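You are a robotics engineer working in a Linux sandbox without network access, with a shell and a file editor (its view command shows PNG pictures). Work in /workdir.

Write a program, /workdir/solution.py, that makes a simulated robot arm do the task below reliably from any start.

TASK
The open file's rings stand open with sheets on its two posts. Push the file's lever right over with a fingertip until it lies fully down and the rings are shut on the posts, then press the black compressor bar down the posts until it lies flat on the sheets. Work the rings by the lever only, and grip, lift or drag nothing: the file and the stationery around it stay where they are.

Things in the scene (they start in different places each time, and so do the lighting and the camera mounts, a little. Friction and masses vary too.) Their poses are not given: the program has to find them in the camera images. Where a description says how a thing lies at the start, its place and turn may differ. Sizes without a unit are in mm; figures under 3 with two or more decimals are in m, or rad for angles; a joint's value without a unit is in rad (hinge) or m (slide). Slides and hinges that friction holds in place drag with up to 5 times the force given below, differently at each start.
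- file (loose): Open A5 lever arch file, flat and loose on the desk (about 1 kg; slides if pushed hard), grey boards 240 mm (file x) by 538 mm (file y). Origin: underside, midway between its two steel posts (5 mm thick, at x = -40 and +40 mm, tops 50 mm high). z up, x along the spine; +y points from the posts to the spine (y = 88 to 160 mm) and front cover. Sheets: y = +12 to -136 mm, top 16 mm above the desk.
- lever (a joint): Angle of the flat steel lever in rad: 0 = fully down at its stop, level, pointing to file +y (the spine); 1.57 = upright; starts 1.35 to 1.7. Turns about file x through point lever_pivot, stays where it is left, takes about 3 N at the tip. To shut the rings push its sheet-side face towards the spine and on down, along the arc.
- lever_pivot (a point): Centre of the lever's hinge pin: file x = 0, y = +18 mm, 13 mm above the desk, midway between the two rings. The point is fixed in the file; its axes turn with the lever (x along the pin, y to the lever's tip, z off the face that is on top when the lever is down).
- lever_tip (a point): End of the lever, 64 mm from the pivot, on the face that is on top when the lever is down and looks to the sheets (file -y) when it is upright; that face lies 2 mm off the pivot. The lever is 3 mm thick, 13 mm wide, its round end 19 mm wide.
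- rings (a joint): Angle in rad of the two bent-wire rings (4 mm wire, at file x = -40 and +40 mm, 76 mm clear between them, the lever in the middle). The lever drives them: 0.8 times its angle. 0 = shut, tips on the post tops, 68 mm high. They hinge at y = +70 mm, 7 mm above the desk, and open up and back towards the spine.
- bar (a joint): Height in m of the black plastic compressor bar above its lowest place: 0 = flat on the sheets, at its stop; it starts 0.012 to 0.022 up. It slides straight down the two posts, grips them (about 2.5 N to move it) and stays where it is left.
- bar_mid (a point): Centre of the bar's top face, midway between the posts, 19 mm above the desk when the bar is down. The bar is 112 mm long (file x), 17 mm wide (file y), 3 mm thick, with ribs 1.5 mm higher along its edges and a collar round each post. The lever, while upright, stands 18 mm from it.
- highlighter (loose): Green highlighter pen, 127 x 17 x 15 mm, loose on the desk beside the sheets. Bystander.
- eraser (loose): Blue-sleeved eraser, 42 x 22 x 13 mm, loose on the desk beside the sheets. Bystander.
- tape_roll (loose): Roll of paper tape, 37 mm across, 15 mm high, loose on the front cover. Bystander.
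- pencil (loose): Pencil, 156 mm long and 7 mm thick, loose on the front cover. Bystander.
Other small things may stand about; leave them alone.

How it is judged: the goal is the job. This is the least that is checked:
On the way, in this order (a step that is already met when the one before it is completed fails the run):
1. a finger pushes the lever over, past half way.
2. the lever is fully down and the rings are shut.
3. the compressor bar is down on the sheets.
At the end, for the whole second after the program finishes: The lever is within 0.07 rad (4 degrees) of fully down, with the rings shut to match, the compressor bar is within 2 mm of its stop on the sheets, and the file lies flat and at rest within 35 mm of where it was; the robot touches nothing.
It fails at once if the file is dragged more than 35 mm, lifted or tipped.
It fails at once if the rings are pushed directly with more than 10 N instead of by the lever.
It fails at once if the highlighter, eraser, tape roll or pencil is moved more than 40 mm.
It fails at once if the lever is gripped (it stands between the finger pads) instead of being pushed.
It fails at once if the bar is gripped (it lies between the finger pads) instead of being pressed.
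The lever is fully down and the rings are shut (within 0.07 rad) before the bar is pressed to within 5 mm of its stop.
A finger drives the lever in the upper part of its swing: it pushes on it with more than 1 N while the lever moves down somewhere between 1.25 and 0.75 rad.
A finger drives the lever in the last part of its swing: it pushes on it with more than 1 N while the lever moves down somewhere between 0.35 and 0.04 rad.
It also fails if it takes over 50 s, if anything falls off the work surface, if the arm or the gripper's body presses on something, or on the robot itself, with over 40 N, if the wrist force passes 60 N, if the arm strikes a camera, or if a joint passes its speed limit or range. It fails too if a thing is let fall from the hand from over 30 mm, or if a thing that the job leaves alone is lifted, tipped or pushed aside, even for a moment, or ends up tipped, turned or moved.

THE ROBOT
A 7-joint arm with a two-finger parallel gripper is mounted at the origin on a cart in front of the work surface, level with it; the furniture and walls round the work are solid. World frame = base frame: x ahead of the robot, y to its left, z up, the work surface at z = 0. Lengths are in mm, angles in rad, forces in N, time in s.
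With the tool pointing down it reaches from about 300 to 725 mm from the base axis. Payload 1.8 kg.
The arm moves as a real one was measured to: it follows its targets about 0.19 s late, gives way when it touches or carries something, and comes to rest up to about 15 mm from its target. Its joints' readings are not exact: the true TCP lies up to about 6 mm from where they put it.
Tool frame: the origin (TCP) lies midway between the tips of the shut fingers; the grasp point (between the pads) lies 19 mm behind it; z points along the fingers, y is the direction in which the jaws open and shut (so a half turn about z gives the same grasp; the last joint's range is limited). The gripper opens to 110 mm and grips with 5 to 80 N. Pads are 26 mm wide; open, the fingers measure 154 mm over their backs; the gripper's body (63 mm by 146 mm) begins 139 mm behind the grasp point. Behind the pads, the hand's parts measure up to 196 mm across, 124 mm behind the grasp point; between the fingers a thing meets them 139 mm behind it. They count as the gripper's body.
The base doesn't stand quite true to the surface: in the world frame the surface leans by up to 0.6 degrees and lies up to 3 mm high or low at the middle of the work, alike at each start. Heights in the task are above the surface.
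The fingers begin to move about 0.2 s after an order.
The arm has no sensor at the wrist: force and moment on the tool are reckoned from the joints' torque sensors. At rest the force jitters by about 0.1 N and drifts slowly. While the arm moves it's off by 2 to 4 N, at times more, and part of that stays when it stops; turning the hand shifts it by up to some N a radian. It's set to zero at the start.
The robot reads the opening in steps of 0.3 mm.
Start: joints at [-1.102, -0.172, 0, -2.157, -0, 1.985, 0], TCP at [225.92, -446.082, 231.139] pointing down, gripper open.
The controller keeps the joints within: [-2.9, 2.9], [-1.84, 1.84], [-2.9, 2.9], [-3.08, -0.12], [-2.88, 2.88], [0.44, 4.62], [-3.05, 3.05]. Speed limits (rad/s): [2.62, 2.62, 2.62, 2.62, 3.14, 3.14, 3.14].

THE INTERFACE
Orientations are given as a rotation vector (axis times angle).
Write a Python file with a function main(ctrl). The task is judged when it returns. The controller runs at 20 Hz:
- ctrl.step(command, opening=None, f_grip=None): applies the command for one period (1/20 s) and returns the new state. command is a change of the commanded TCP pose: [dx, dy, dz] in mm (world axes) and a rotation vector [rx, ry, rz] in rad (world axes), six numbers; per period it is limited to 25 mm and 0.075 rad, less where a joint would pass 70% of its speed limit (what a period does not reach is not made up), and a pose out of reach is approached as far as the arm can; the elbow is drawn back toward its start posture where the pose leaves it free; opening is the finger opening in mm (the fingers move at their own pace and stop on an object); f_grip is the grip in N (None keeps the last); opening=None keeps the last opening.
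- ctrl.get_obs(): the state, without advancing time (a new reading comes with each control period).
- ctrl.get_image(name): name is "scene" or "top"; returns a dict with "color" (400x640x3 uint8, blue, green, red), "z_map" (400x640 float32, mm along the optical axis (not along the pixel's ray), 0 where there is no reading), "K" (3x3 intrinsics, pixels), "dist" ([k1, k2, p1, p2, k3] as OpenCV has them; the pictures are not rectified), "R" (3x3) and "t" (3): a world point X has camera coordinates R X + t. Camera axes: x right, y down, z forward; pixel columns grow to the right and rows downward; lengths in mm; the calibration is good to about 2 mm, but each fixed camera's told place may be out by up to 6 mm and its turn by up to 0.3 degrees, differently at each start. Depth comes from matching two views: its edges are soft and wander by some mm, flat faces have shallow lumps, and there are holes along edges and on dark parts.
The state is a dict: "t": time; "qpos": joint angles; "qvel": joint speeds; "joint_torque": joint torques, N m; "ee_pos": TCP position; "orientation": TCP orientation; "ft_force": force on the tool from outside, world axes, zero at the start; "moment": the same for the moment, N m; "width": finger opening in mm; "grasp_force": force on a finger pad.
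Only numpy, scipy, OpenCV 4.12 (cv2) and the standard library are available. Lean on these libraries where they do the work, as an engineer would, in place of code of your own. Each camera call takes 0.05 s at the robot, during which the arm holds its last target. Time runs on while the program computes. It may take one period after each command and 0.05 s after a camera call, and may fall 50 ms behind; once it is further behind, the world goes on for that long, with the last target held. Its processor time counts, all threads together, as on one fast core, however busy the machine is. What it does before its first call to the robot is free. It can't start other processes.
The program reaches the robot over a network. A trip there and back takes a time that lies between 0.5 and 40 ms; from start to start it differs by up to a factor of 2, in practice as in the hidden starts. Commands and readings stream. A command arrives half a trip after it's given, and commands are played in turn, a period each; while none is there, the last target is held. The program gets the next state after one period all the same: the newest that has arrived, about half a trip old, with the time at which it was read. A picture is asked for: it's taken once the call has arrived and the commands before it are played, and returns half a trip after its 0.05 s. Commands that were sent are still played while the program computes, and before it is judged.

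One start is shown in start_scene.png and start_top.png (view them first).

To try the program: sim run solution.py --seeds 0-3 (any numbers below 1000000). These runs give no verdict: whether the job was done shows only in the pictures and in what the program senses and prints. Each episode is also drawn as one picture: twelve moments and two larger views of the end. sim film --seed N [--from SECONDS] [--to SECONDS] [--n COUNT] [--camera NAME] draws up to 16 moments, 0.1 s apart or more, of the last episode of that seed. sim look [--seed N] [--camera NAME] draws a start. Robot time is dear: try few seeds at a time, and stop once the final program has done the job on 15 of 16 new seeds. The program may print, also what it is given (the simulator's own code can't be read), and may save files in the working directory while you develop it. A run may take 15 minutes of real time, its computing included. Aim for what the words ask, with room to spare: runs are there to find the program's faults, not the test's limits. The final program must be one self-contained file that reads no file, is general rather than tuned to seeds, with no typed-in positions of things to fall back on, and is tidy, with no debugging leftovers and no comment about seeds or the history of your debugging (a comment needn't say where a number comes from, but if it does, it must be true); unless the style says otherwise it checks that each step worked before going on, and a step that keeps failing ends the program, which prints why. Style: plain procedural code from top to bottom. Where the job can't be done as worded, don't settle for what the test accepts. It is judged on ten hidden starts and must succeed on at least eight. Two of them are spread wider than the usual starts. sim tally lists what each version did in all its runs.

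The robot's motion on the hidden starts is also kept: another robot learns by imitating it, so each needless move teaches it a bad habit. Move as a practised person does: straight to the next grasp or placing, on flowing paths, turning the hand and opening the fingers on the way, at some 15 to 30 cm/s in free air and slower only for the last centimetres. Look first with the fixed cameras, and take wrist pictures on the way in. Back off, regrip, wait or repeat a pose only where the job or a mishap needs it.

View /workdir/start_scene.png

View /workdir/start_top.png

```bash
cd /workdir; ls -la; sim --help; sim run --help; sim look --help; sim film --help; python3 -V; nproc
```

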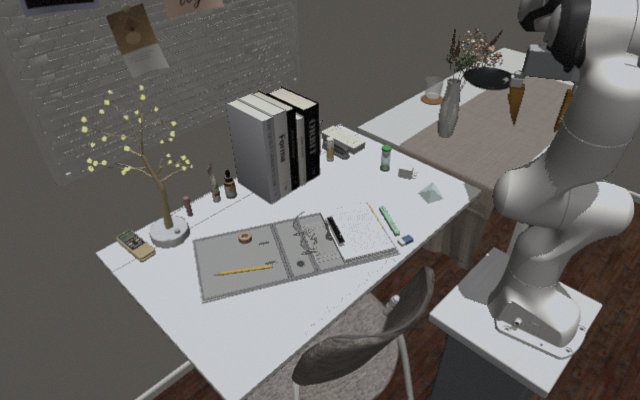

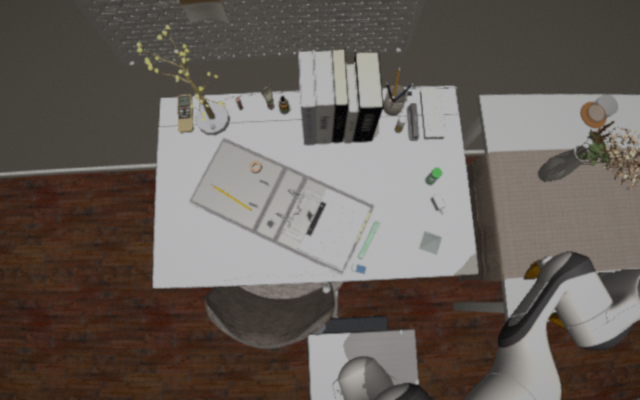

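```text
total 724
drwxr-xr-x  3 agent agent   4096 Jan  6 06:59 .
drwxr-xr-x 23 root  root    4096 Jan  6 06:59 ..
drwxr-xr-x  2 agent agent   4096 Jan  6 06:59 pics
-rw-r--r--  1 agent agent 390133 Jan  1  1970 start_scene.png
-rw-r--r--  1 agent agent 332996 Jan  1  1970 start_top.png
usage: sim [-h] {run,look,film,tally} ...

positional arguments:
  {run,look,film,tally}

options:
  -h, --help            show this help message and exit
usage: sim run [-h] [--seeds SEEDS] [--film] program

positional arguments:
  program

options:
  -h, --help     show this help message and exit
  --seeds SEEDS
  --film
usage: sim look [-h] [--seed SEED] [--camera CAMERA]

options:
  -h, --help       show this help message and exit
  --seed SEED
  --camera CAMERA
usage: sim film [-h] [--seed SEED] [--from START] [--to STOP] [--n N]
                [--camera CAMERA]

options:
  -h, --help       show this help message and exit
  --seed SEED
  --from START
  --to STOP
  --n N
  --camera CAMERA
Python 3.13.15
4
```

```bash
cd /workdir; mkdir -p data; cat > cap.py <<'E'
import numpy as np, pickle, time, os
def main(ctrl):
    o=ctrl.get_obs()
    d={'obs':o}
    for n in ('top','scene'):
        d[n]=[ctrl.get_image(n) for _ in range(3)]
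    k=len(os.listdir('/workdir/data'))
    pickle.dump(d,open(f'/workdir/data/c{k}.pkl','wb'))
    print(k,o)
    for n in ('top','scene'):
        print({a:b for a,b in d[n][0].items() if a not in('color','z_map')})
E
sim run cap.py --seeds 0-3; ls data pics; sim tally
```

```text
seed 0: ran (1.63 s)
  peaks (forces smoothed over 0.04 s; joint_speed as a share of its limit): {'wrist_N': 0.05, 'joint_speed': 0.0}
  printed:
    3 {'t': 0.0, 'qpos': array([-1.10200893e+00, -1.72912441e-01,  8.61290229e-05, -2.15613719e+00,
           -1.45812249e-07,  1.98555688e+00,  1.70705303e-05]), 'qvel': array([-9.21525302e-04, -7.74245614e-05, -8.50035124e-04,  3.40789527e-04,
            3.71718690e-04,  1.41939855e-03, -5.33200245e-04]), 'joint_torque': array([-1.51567436e-01, -2.65793726e+01, -2.82389051e-01,  2.49059970e+01,
            7.32082688e-01,  2.57103615e+00, -1.99359039e-02]), 'ee_pos': array([ 226.20274229, -446.56080676,  232.04986196]), 'orientation': array([ 2.67563745, -1.64402234,  0.00310772]), 'ft_force': array([0., 0., 0.]), 'moment': array([-0.00156379, -0.00101152, -0.00235219]), 'grasp_force': 0.0, 'width': 110.376}
    {'K': array([[443.25578846,   0.        , 316.02222129],
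           [  0.        , 443.25578846, 201.18605463],
           [  0.        ,   0.        ,   1.        ]]), 'dist': array([-0.12513919,  0.        ,  0.        ,  0.        ,  0.        ]), 'R': array([[-4.15711279e-03, -9.99991032e-01, -8.09063438e-04],
           [-9.75667151e-01,  4.23335607e-03, -2.19216080e-01],
           [ 2.19217539e-01, -1.21929349e-04, -9.75675999e-01]]), 't': array([ 134.33731031,  563.00264631, 1264.79462648])}
    {'K': array([[457.538525  ,   0.        , 323.42345646],
           [  0.        , 457.538525  , 204.25194974],
           [  0.        ,   0.        ,   1.        ]]), 'dist': array([-0.0328296,  0.       ,  0.       ,  0.       ,  0.       ]), 'R': array([[-0.72787217, -0.68525666, -0.0250082 ],
           [-0.42255161,  0.47695578, -0.77069016],
           [ 0.54004837, -0.55039667, -0.63671915]]), 't': array([ 454.44523149,  227.93267787, 1100.98065772])}
seed 1: ran (1.63 s)
  peaks (forces smoothed over 0.04 s; joint_speed as a share of its limit): {'wrist_N': 0.05, 'joint_speed': 0.0}
  printed:
    0 {'t': 0.0, 'qpos': array([-1.10199807e+00, -1.72902490e-01,  7.09875110e-05, -2.15614799e+00,
            2.92125014e-06,  1.98558560e+00, -4.38977602e-06]), 'qvel': array([-0.00080657,  0.00021451,  0.00064975,  0.00102084,  0.00047039,
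            0.0008227 , -0.00030799]), 'joint_torque': array([-1.46367958e-01, -2.65406835e+01, -2.63789810e-01,  2.49520520e+01,
            7.66546411e-01,  2.58589546e+00, -2.05416706e-02]), 'ee_pos': array([ 226.20392055, -446.56512373,  232.04231243]), 'orientation': array([ 2.67565109, -1.64400093,  0.00312279]), 'ft_force': array([0., 0., 0.]), 'moment': array([ 0.00232116, -0.00531071,  0.00157123]), 'grasp_force': 0.0, 'width': 110.376}
    {'K': array([[443.25578846,   0.        , 316.02222129],
           [  0.        , 443.25578846, 201.18605463],
           [  0.        ,   0.        ,   1.        ]]), 'dist': array([-0.12513919,  0.        ,  0.        ,  0.        ,  0.        ]), 'R': array([[-0.01897542, -0.99981929,  0.00115338],
           [-0.98056208,  0.01838459, -0.19534589],
           [ 0.19528939, -0.00483773, -0.98073373]]), 't': array([ 125.01093613,  529.1748124 , 1274.37766108])}
    {'K': array([[457.538525  ,   0.        , 323.42345646],
           [  0.        , 457.538525  , 204.25194974],
           [  0.        ,   0.        ,   1.        ]]), 'dist': array([-0.0328296,  0.       ,  0.       ,  0.       ,  0.       ]), 'R': array([[-0.69745207, -0.71657942, -0.00863398],
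           [-0.45073122,  0.44800296, -0.77209761],
           [ 0.5571373 , -0.53460947, -0.63544531]]), 't': array([ 494.79549047,  249.05769374, 1092.52077559])}
seed 2: ran (1.62 s)
  peaks (forces smoothed over 0.04 s; joint_speed as a share of its limit): {'wrist_N': 0.05, 'joint_speed': 0.0}
  printed:
    1 {'t': 0.0, 'qpos': array([-1.10198346e+00, -1.72902119e-01,  7.79705066e-05, -2.15613820e+00,
           -8.89126476e-06,  1.98559431e+00,  2.84598493e-06]), 'qvel': array([ 0.00035461,  0.00052816,  0.00027209, -0.0002323 ,  0.00037335,
            0.0004216 , -0.00055098]), 'joint_torque': array([ -0.1522654 , -26.57619567,  -0.32161367,  24.90557497,
             0.74268197,   2.57366192,  -0.06178424]), 'ee_pos': array([ 226.21366575, -446.5682263 ,  232.04753974]), 'orientation': array([ 2.67564991, -1.64396518,  0.00313718]), 'ft_force': array([0., 0., 0.]), 'moment': array([ 0.00058458,  0.00304978, -0.00166102]), 'grasp_force': 0.0, 'width': 110.376}
    {'K': array([[443.25578846,   0.        , 316.02222129],
           [  0.        , 443.25578846, 201.18605463],
           [  0.        ,   0.        ,   1.        ]]), 'dist': array([-0.12513919,  0.        ,  0.        ,  0.        ,  0.        ]), 'R': array([[-0.02454638, -0.99964862, -0.01000575],
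           [-0.97650947,  0.02611904, -0.21388561],
           [ 0.2140718 ,  0.0045206 , -0.97680747]]), 't': array([ 133.97928466,  545.07198361, 1293.9458726 ])}
    {'K': array([[457.538525  ,   0.        , 323.42345646],
           [  0.        , 457.538525  , 204.25194974],
           [  0.        ,   0.        ,   1.        ]]), 'dist': array([-0.0328296,  0.       ,  0.       ,  0.       ,  0.       ]), 'R': array([[-0.70390535, -0.71028647, -0.00322182],
           [-0.45186361,  0.45129461, -0.76951443],
           [ 0.54802968, -0.5402095 , -0.6386213 ]]), 't': array([ 455.85138239,  247.35045558, 1103.64712357])}
seed 3: ran (1.62 s)
  peaks (forces smoothed over 0.04 s; joint_speed as a share of its limit): {'wrist_N': 0.05, 'joint_speed': 0.0}
  printed:
    2 {'t': 0.0, 'qpos': array([-1.10199399e+00, -1.72904072e-01,  6.71262697e-05, -2.15613943e+00,
            1.75340648e-05,  1.98557988e+00,  6.26961010e-06]), 'qvel': array([-5.57266828e-05,  6.83304393e-04, -3.54132814e-04, -4.92730633e-05,
           -7.49637205e-06, -2.52295014e-04, -6.53496272e-04]), 'joint_torque': array([-1.12985923e-01, -2.65596741e+01, -3.01414536e-01,  2.48702421e+01,
            7.41676123e-01,  2.59611802e+00, -1.24670986e-02]), 'ee_pos': array([ 226.20862049, -446.56478213,  232.04665145]), 'orientation': array([ 2.67564595, -1.64402772,  0.00314027]), 'ft_force': array([0., 0., 0.]), 'moment': array([-0.00154483, -0.0021476 , -0.00328405]), 'grasp_force': 0.0, 'width': 110.376}
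    {'K': array([[443.25578846,   0.        , 316.02222129],
           [  0.        , 443.25578846, 201.18605463],
           [  0.        ,   0.        ,   1.        ]]), 'dist': array([-0.12513919,  0.        ,  0.        ,  0.        ,  0.        ]), 'R': array([[ 1.88813407e-02, -9.99821379e-01, -8.40144899e-04],
           [-9.79187627e-01, -1.83218307e-02, -2.02128428e-01],
           [ 2.02076931e-01,  4.63911521e-03, -9.79358664e-01]]), 't': array([ 109.39566953,  548.50292276, 1292.54918884])}
    {'K': array([[457.538525  ,   0.        , 323.42345646],
           [  0.        , 457.538525  , 204.25194974],
           [  0.        ,   0.        ,   1.        ]]), 'dist': array([-0.0328296,  0.       ,  0.       ,  0.       ,  0.       ]), 'R': array([[-0.68926082, -0.72436642,  0.01458808],
           [-0.46857864,  0.43033173, -0.77152359],
           [ 0.55258807, -0.53861665, -0.63603344]]), 't': array([ 468.74895307,  265.99995054, 1104.58541897])}
4 run
data:
c0.pkl
c1.pkl
c2.pkl
c3.pkl

pics:
version 1, cap.py: 4 runs, on seeds 0-3; peak wrist force 0 N, highest fall 0 mm, largest shift of a thing to be left alone 0 mm
The program as it stands hasn't run.
```

```bash
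cd /workdir; mv data/c3.pkl data/s0.pkl; mv data/c0.pkl data/s1.pkl; mv data/c1.pkl data/s2.pkl; mv data/c2.pkl data/s3.pkl
cat > v.py <<'E'
import pickle,cv2,numpy as np
rows=[]
for s in range(4):
    d=pickle.load(open(f'data/s{s}.pkl','rb'))
    r=[]
    for n,(x,y) in (('top',(170,110)),('scene',(180,150))):
        c=d[n][0]['color'][y:y+180,x:x+250]
        r.append(cv2.resize(c,None,fx=3,fy=3,interpolation=cv2.INTER_CUBIC))
    rows.append(np.hstack(r))
cv2.imwrite('a.png',np.vstack(rows[:2]));cv2.imwrite('b.png',np.vstack(rows[2:]))
E
python3 v.py; sim look --seed 0; sim look --seed 0 --camera foo; ls pics
```

View /workdir/a.png

View /workdir/b.png

```text
picture: /workdir/pics/look_1.png
look_1.png
refused: cameras: scene, top
```

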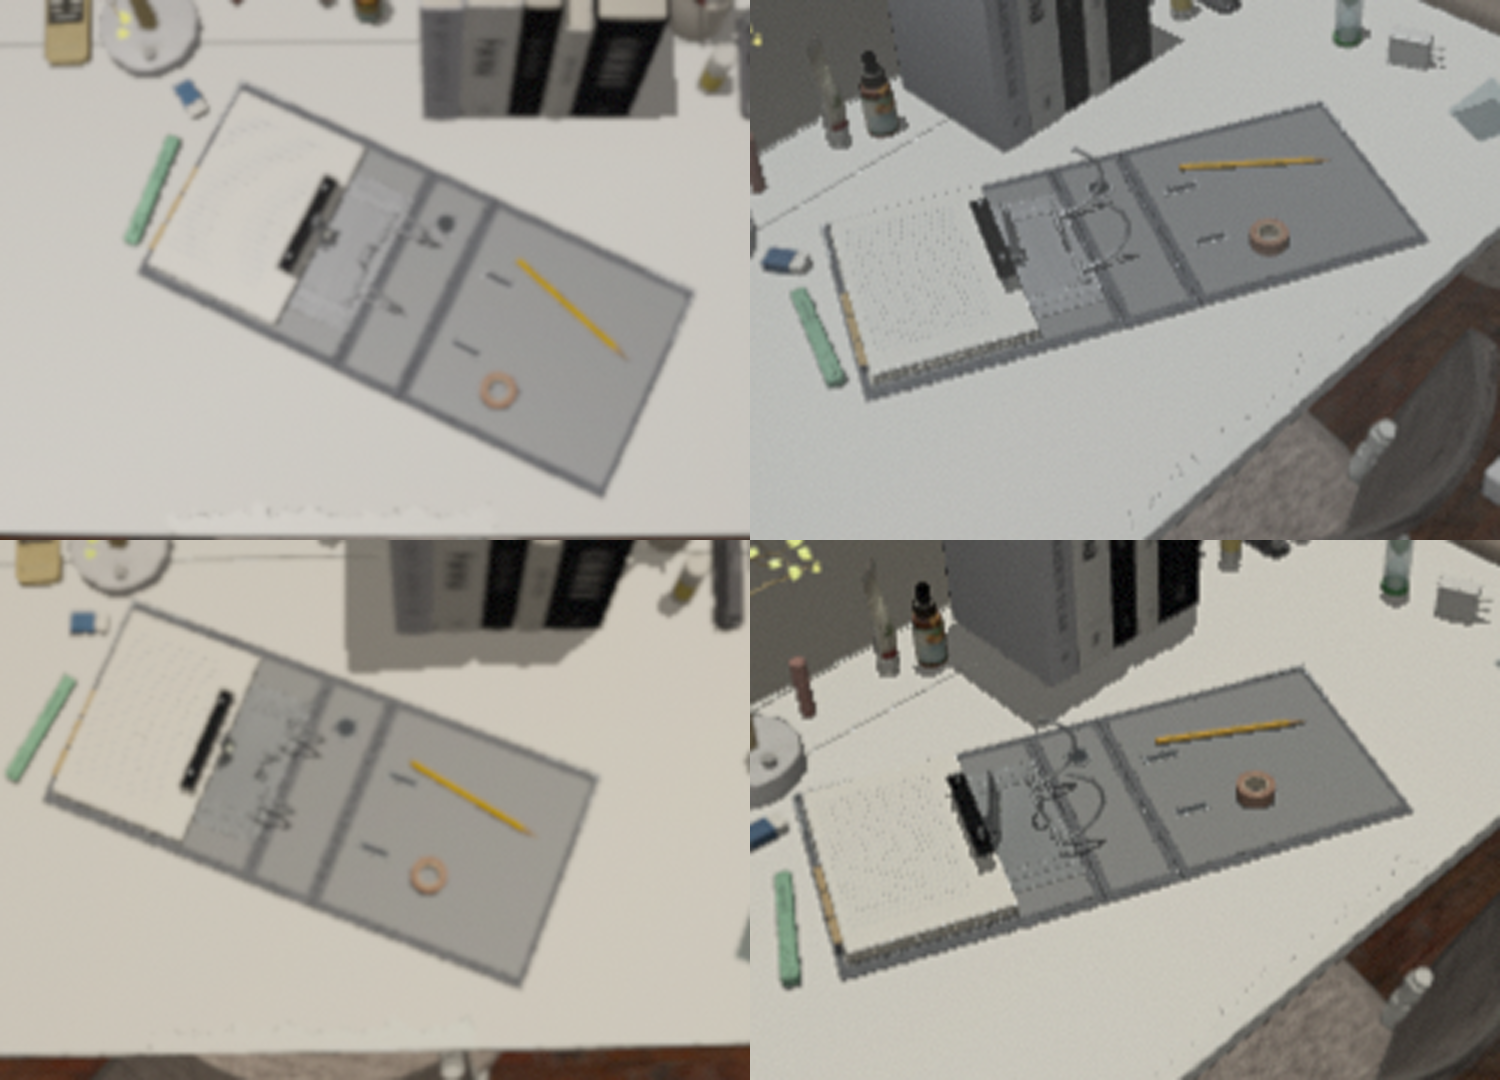

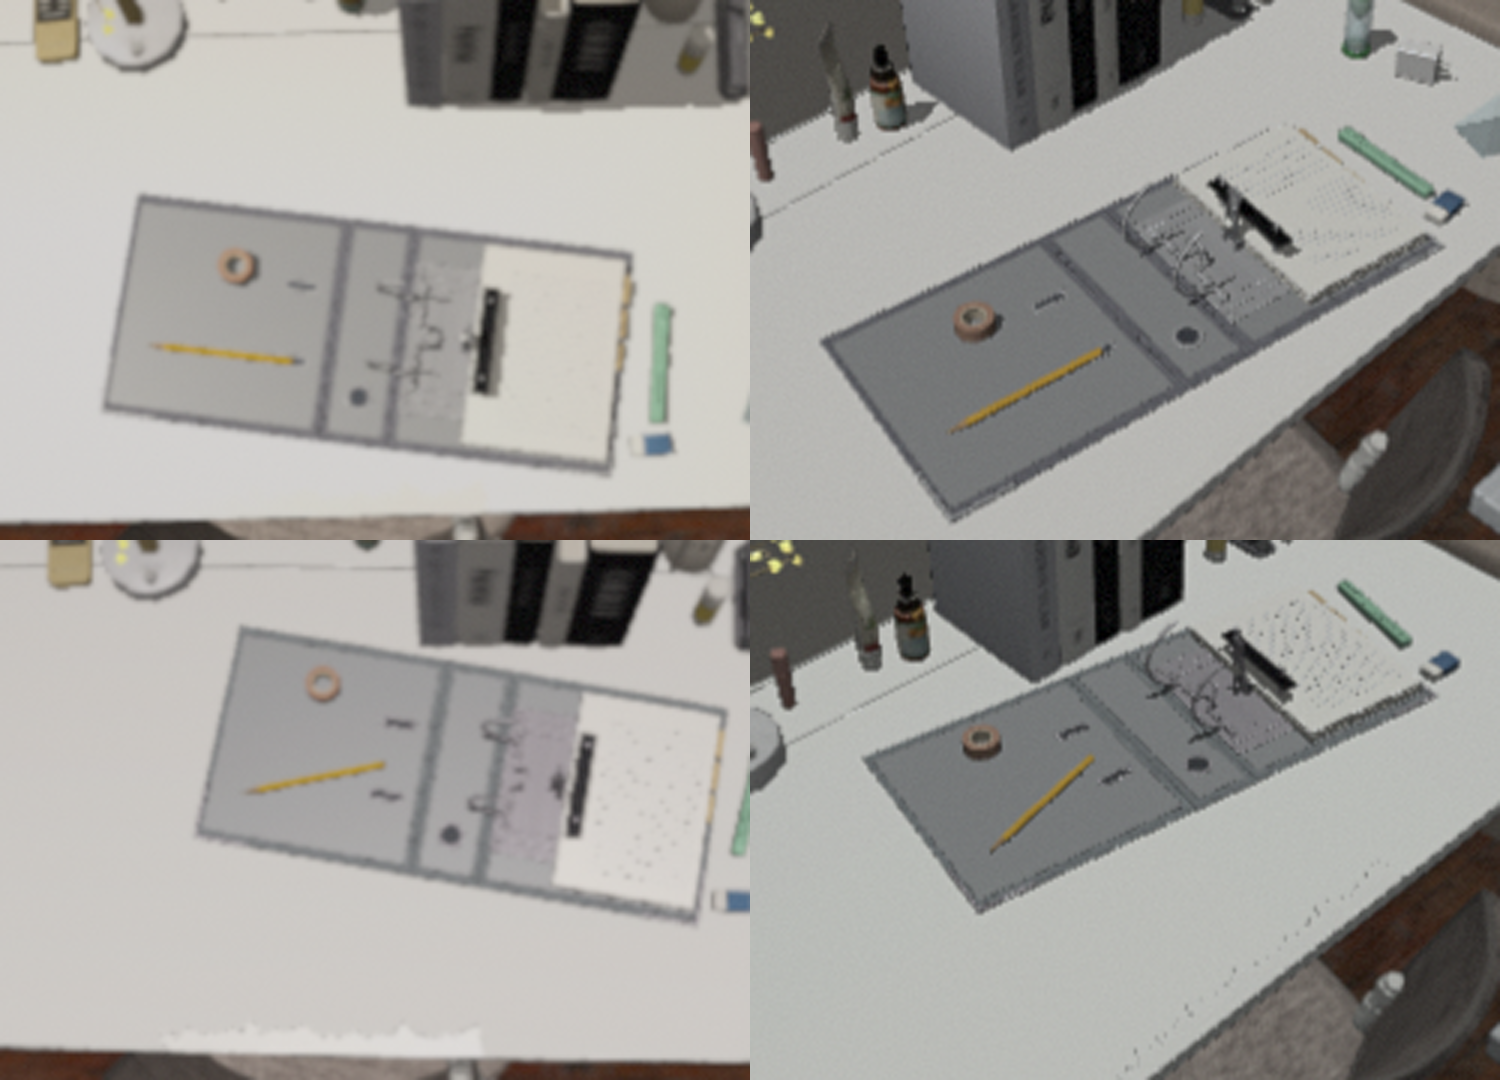

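```bash
cd /workdir; cat > v2.py <<'E'
import pickle,cv2,numpy as np
def cloud(im):
    h,w=im['z_map'].shape
    uv=np.stack(np.meshgrid(np.arange(w),np.arange(h)),-1).reshape(-1,1,2).astype(np.float32)
    n=cv2.undistortPoints(uv,im['K'],im['dist']).reshape(h,w,2)
    z=im['z_map'][...,None]
    return (np.concatenate([n*z,z],-1)-im['t'])@im['R']
rows=[]
for s in (0,2):
    d=pickle.load(open(f'data/s{s}.pkl','rb'))
    r=[]
    for n,(x,y) in (('top',(170,110)),('scene',(180,150))):
        im=d[n][0];P=cloud(im)
        print(n,-im['R'].T@im['t'], np.abs(d[n][0]['color'].astype(int)-d[n][1]['color']).mean(), np.median(np.abs(d[n][0]['z_map']-d[n][1]['z_map'])))
        c=cv2.applyColorMap(np.clip((P[...,2]+15)*3,0,255).astype(np.uint8),cv2.COLORMAP_TURBO);c[im['z_map']==0]=0
        r.append(cv2.resize(c[y:y+180,x:x+250],None,fx=3,fy=3,interpolation=cv2.INTER_NEAREST))
    rows.append(np.hstack(r))
cv2.imwrite('a.png',np.vstack(rows))
E
python3 v2.py; for s in 4 5 6 7 8 9 10 11 12 13 14 15; do sim look --seed $s --camera top; done; python3 -c "
import cv2;print(cv2.imread('pics/look_1.png').shape,cv2.imread('pics/look_2.png').shape)"
```

View /workdir/a.png

View /workdir/pics/look_1.png

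```text
top [ 272.59647818  132.10693047 1357.5576816 ] 0.9421041666666666 3.350586
scene [-167.49144897  808.67389649  888.04579071] 1.4306393229166667 2.7480469
top [ 258.55933737  113.84604547 1381.8596109 ] 0.9557317708333334 3.437378
scene [-172.1864803   808.35780394  896.62097949] 1.4832473958333334 2.7945557
picture: /workdir/pics/look_3.png
picture: /workdir/pics/look_4.png
picture: /workdir/pics/look_5.png
picture: /workdir/pics/look_6.png
picture: /workdir/pics/look_7.png
picture: /workdir/pics/look_8.png
picture: /workdir/pics/look_9.png
picture: /workdir/pics/look_10.png
picture: /workdir/pics/look_11.png
picture: /workdir/pics/look_12.png
picture: /workdir/pics/look_13.png
picture: /workdir/pics/look_14.png
[ WARN:0@0.020] global loadsave.cpp:275 findDecoder imread_('pics/look_2.png'): can't open/read file: check file path/integrity
Traceback (most recent call last):
  File "<string>", line 2, in <module>
    import cv2;print(cv2.imread('pics/look_1.png').shape,cv2.imread('pics/look_2.png').shape)
                                                         ^^^^^^^^^^^^^^^^^^^^^^^^^^^^^^^^^^^
AttributeError: 'NoneType' object has no attribute 'shape'
```

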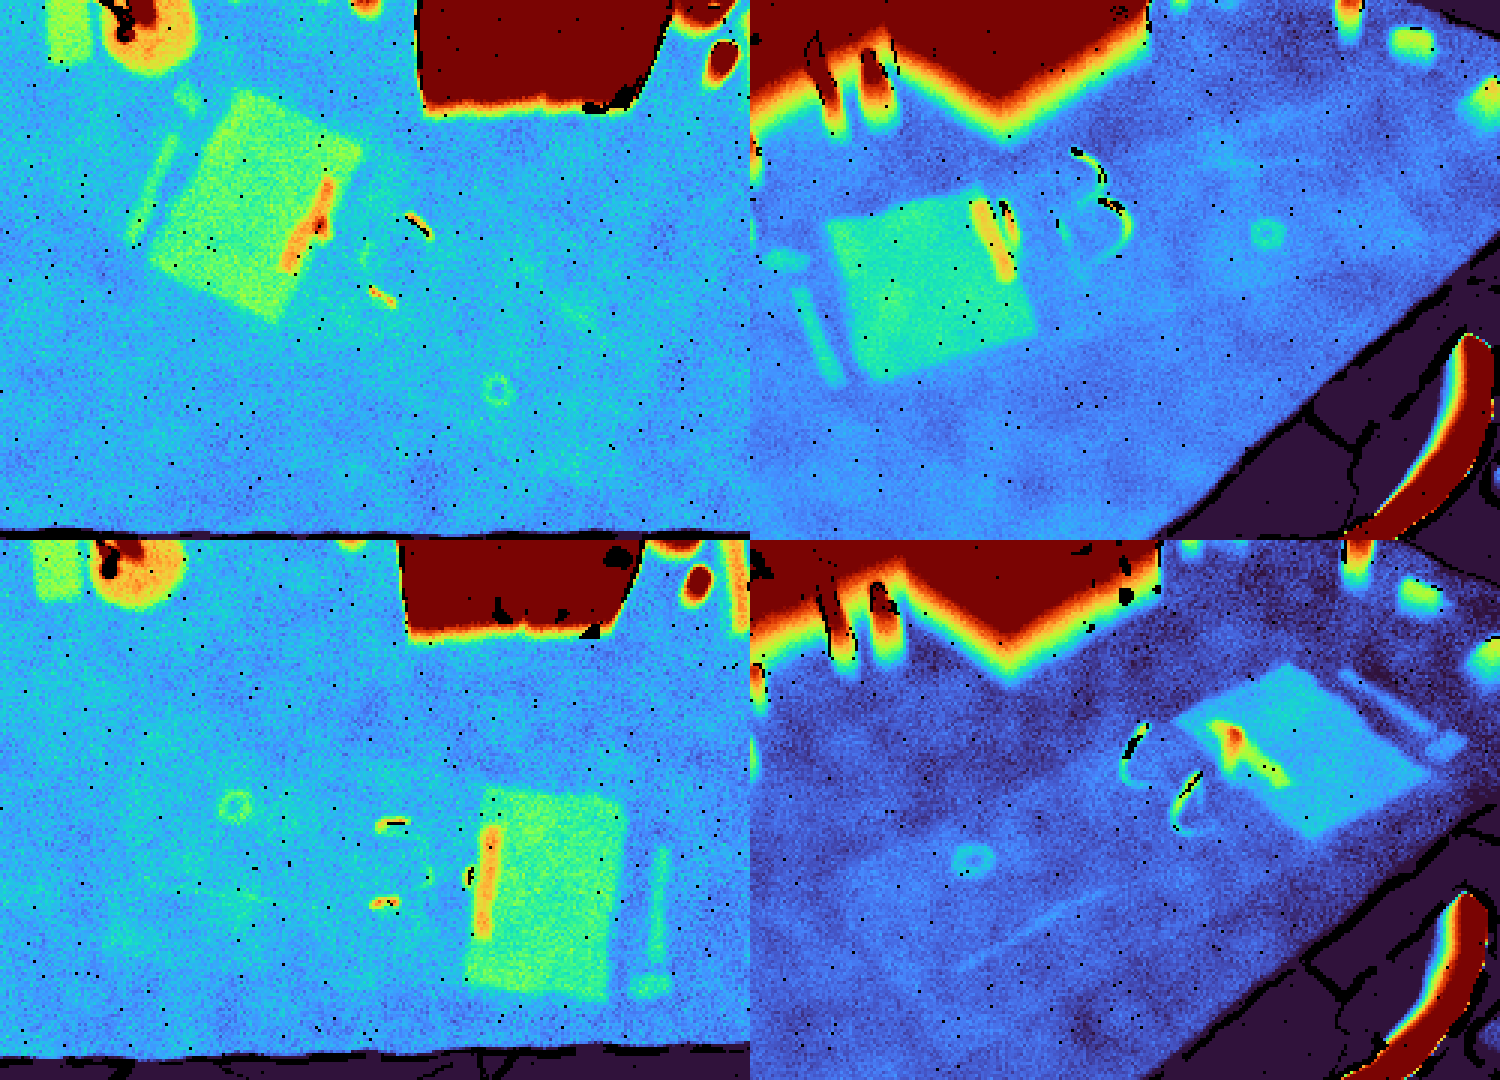

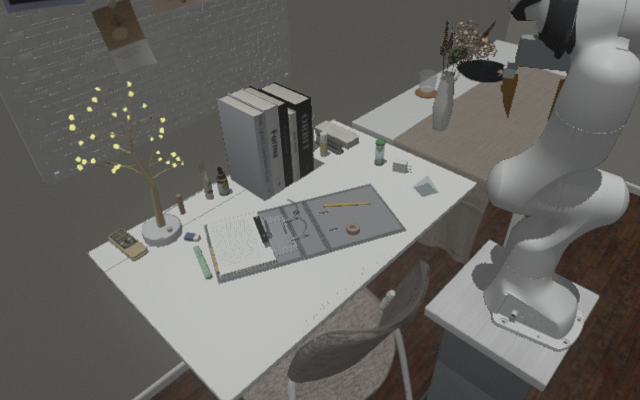

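```bash
cd /workdir; python3 -c "
import cv2,numpy as np
L=[cv2.resize(cv2.imread(f'pics/look_{i}.png')[60:310,140:490],None,fx=1.4,fy=1.4) for i in range(3,15)]
cv2.imwrite('a.png',np.vstack([np.hstack(L[i:i+3]) for i in range(0,12,3)]))"
```

View /workdir/a.png

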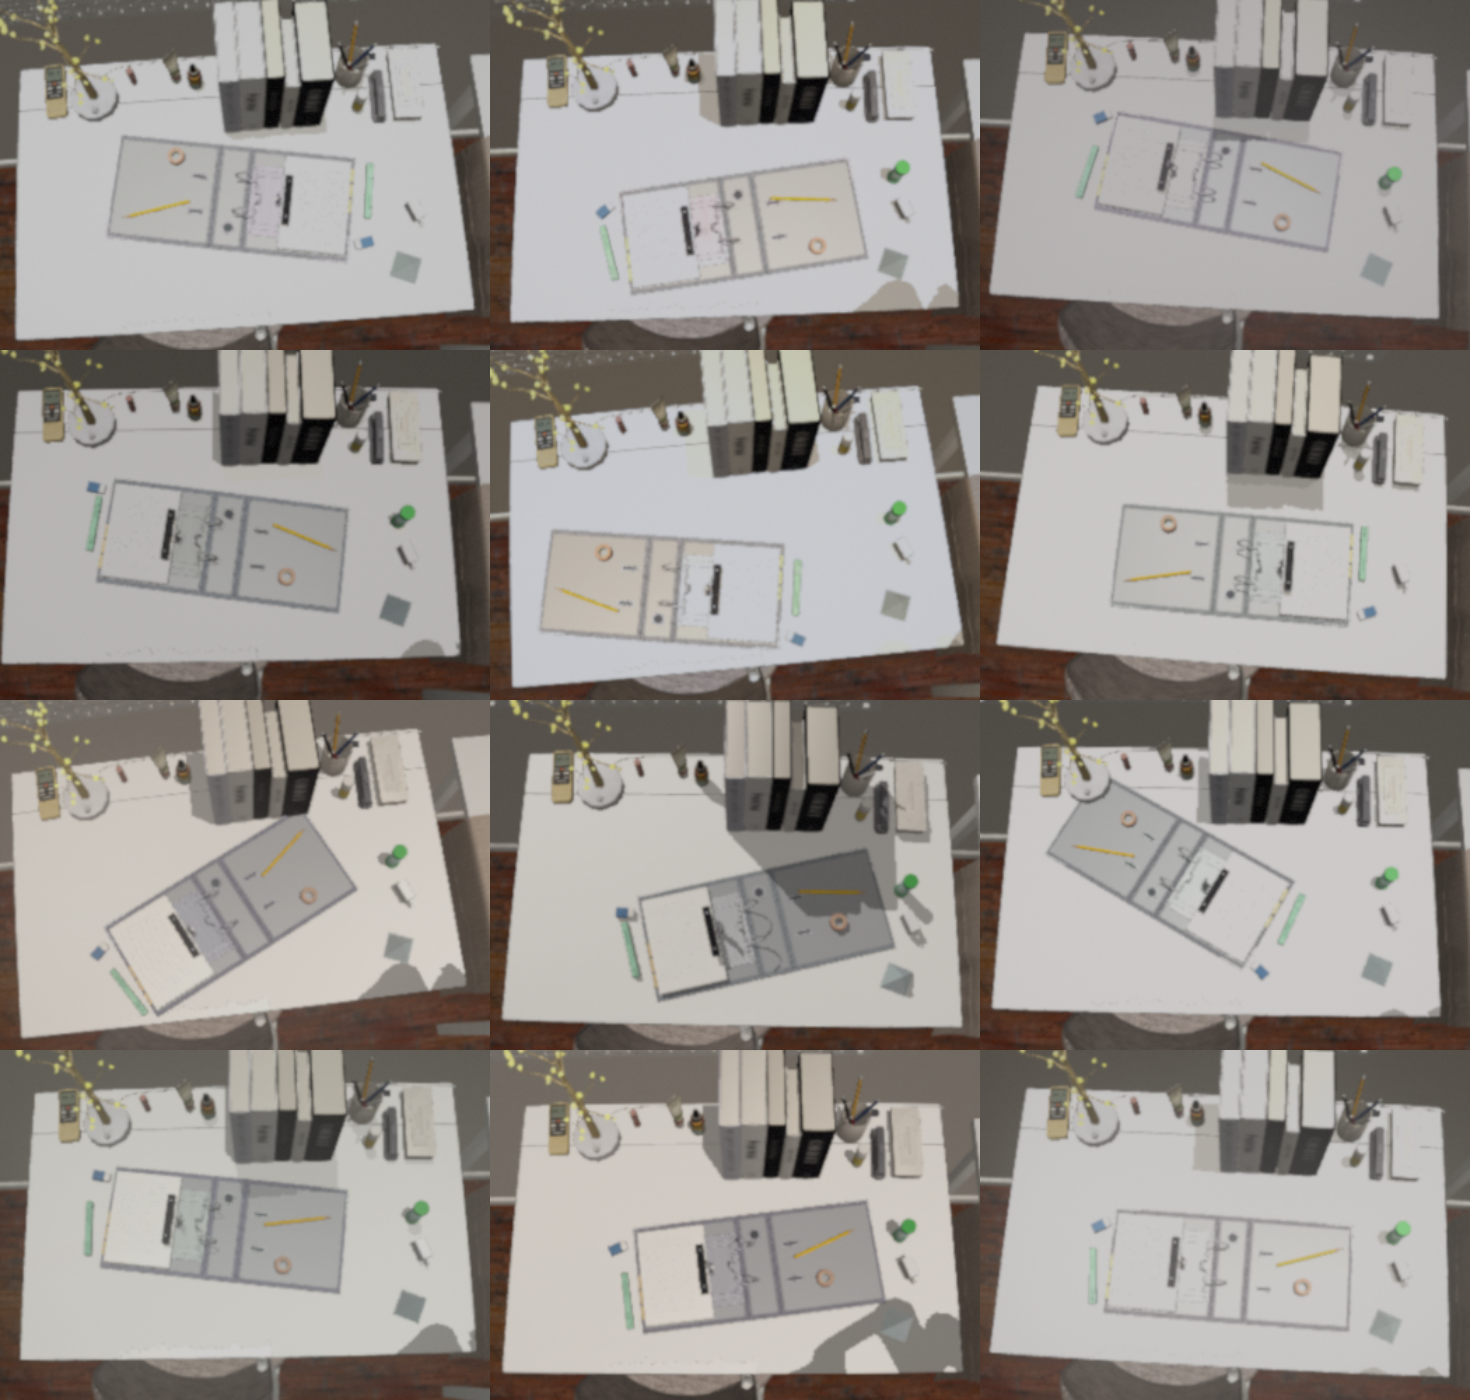

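```bash
cd /workdir; cat > per.py <<'E'
import numpy as np, cv2
def cloud(im):
    h,w=im['z_map'].shape
    uv=np.stack(np.meshgrid(np.arange(w),np.arange(h)),-1).reshape(-1,1,2).astype(np.float32)
    n=cv2.undistortPoints(uv,im['K'],im['dist']).reshape(h,w,2)
    z=im['z_map'][...,None]
    P=(np.concatenate([n*z,z],-1)-im['t'])@im['R']
    P[im['z_map']==0]=np.nan
    return P
def project(im,X):
    c=X@im['R'].T+im['t']; n=c[...,:2]/c[...,2:]
    r2=(n**2).sum(-1,keepdims=True); n=n*(1+im['dist'][0]*r2)
    return (n*im['K'][0,0]+im['K'][:2,2]).astype(np.float32)
def plane(P):
    Q=P[::3,::3].reshape(-1,3); Q=Q[(np.abs(Q[:,2])<25)&(Q[:,0]>300)&(Q[:,0]<800)&(np.abs(Q[:,1]-150)<400)]
    A=np.c_[Q[:,0]-500,Q[:,1]-130,np.ones(len(Q))]; k=np.ones(len(Q),bool)
    for th in (10,6,5,4,4):
        c=np.linalg.lstsq(A[k],Q[k,2],rcond=None)[0]; k=np.abs(A@c-Q[:,2])<th
    return c
E
cat > v3.py <<'E'
import pickle
from per import *
rows=[]
for s in range(4):
    d=pickle.load(open(f'data/s{s}.pkl','rb'));r=[]
    for n in ('top','scene'):
        im=d[n][0];P=cloud(im);c=plane(P);print(s,n,np.degrees(c[:2]).round(2),c[2].round(1))
        X,Y=np.meshgrid(np.arange(780,300,-1.),np.arange(520,-230,-1.),indexing='ij')
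        G=np.stack([X,Y,(X-500)*c[0]+(Y-130)*c[1]+c[2]+2],-1)
        r.append(cv2.remap(im['color'],project(im,G),None,cv2.INTER_CUBIC))
    rows.append(np.hstack(r))
cv2.imwrite('a.png',np.vstack(rows[:3]))
E
python3 v3.py
```

View /workdir/a.png

```text
0 top [0.28 0.11] 4.9
0 scene [0.01 0.32] -1.5
1 top [0.24 0.39] -1.8
1 scene [0.44 0.4 ] -3.5
2 top [0.11 0.31] 3.7
2 scene [0.12 0.42] -7.7
3 top [ 0.42 -0.17] 4.7
3 scene [ 0.53 -0.08] 3.2
```

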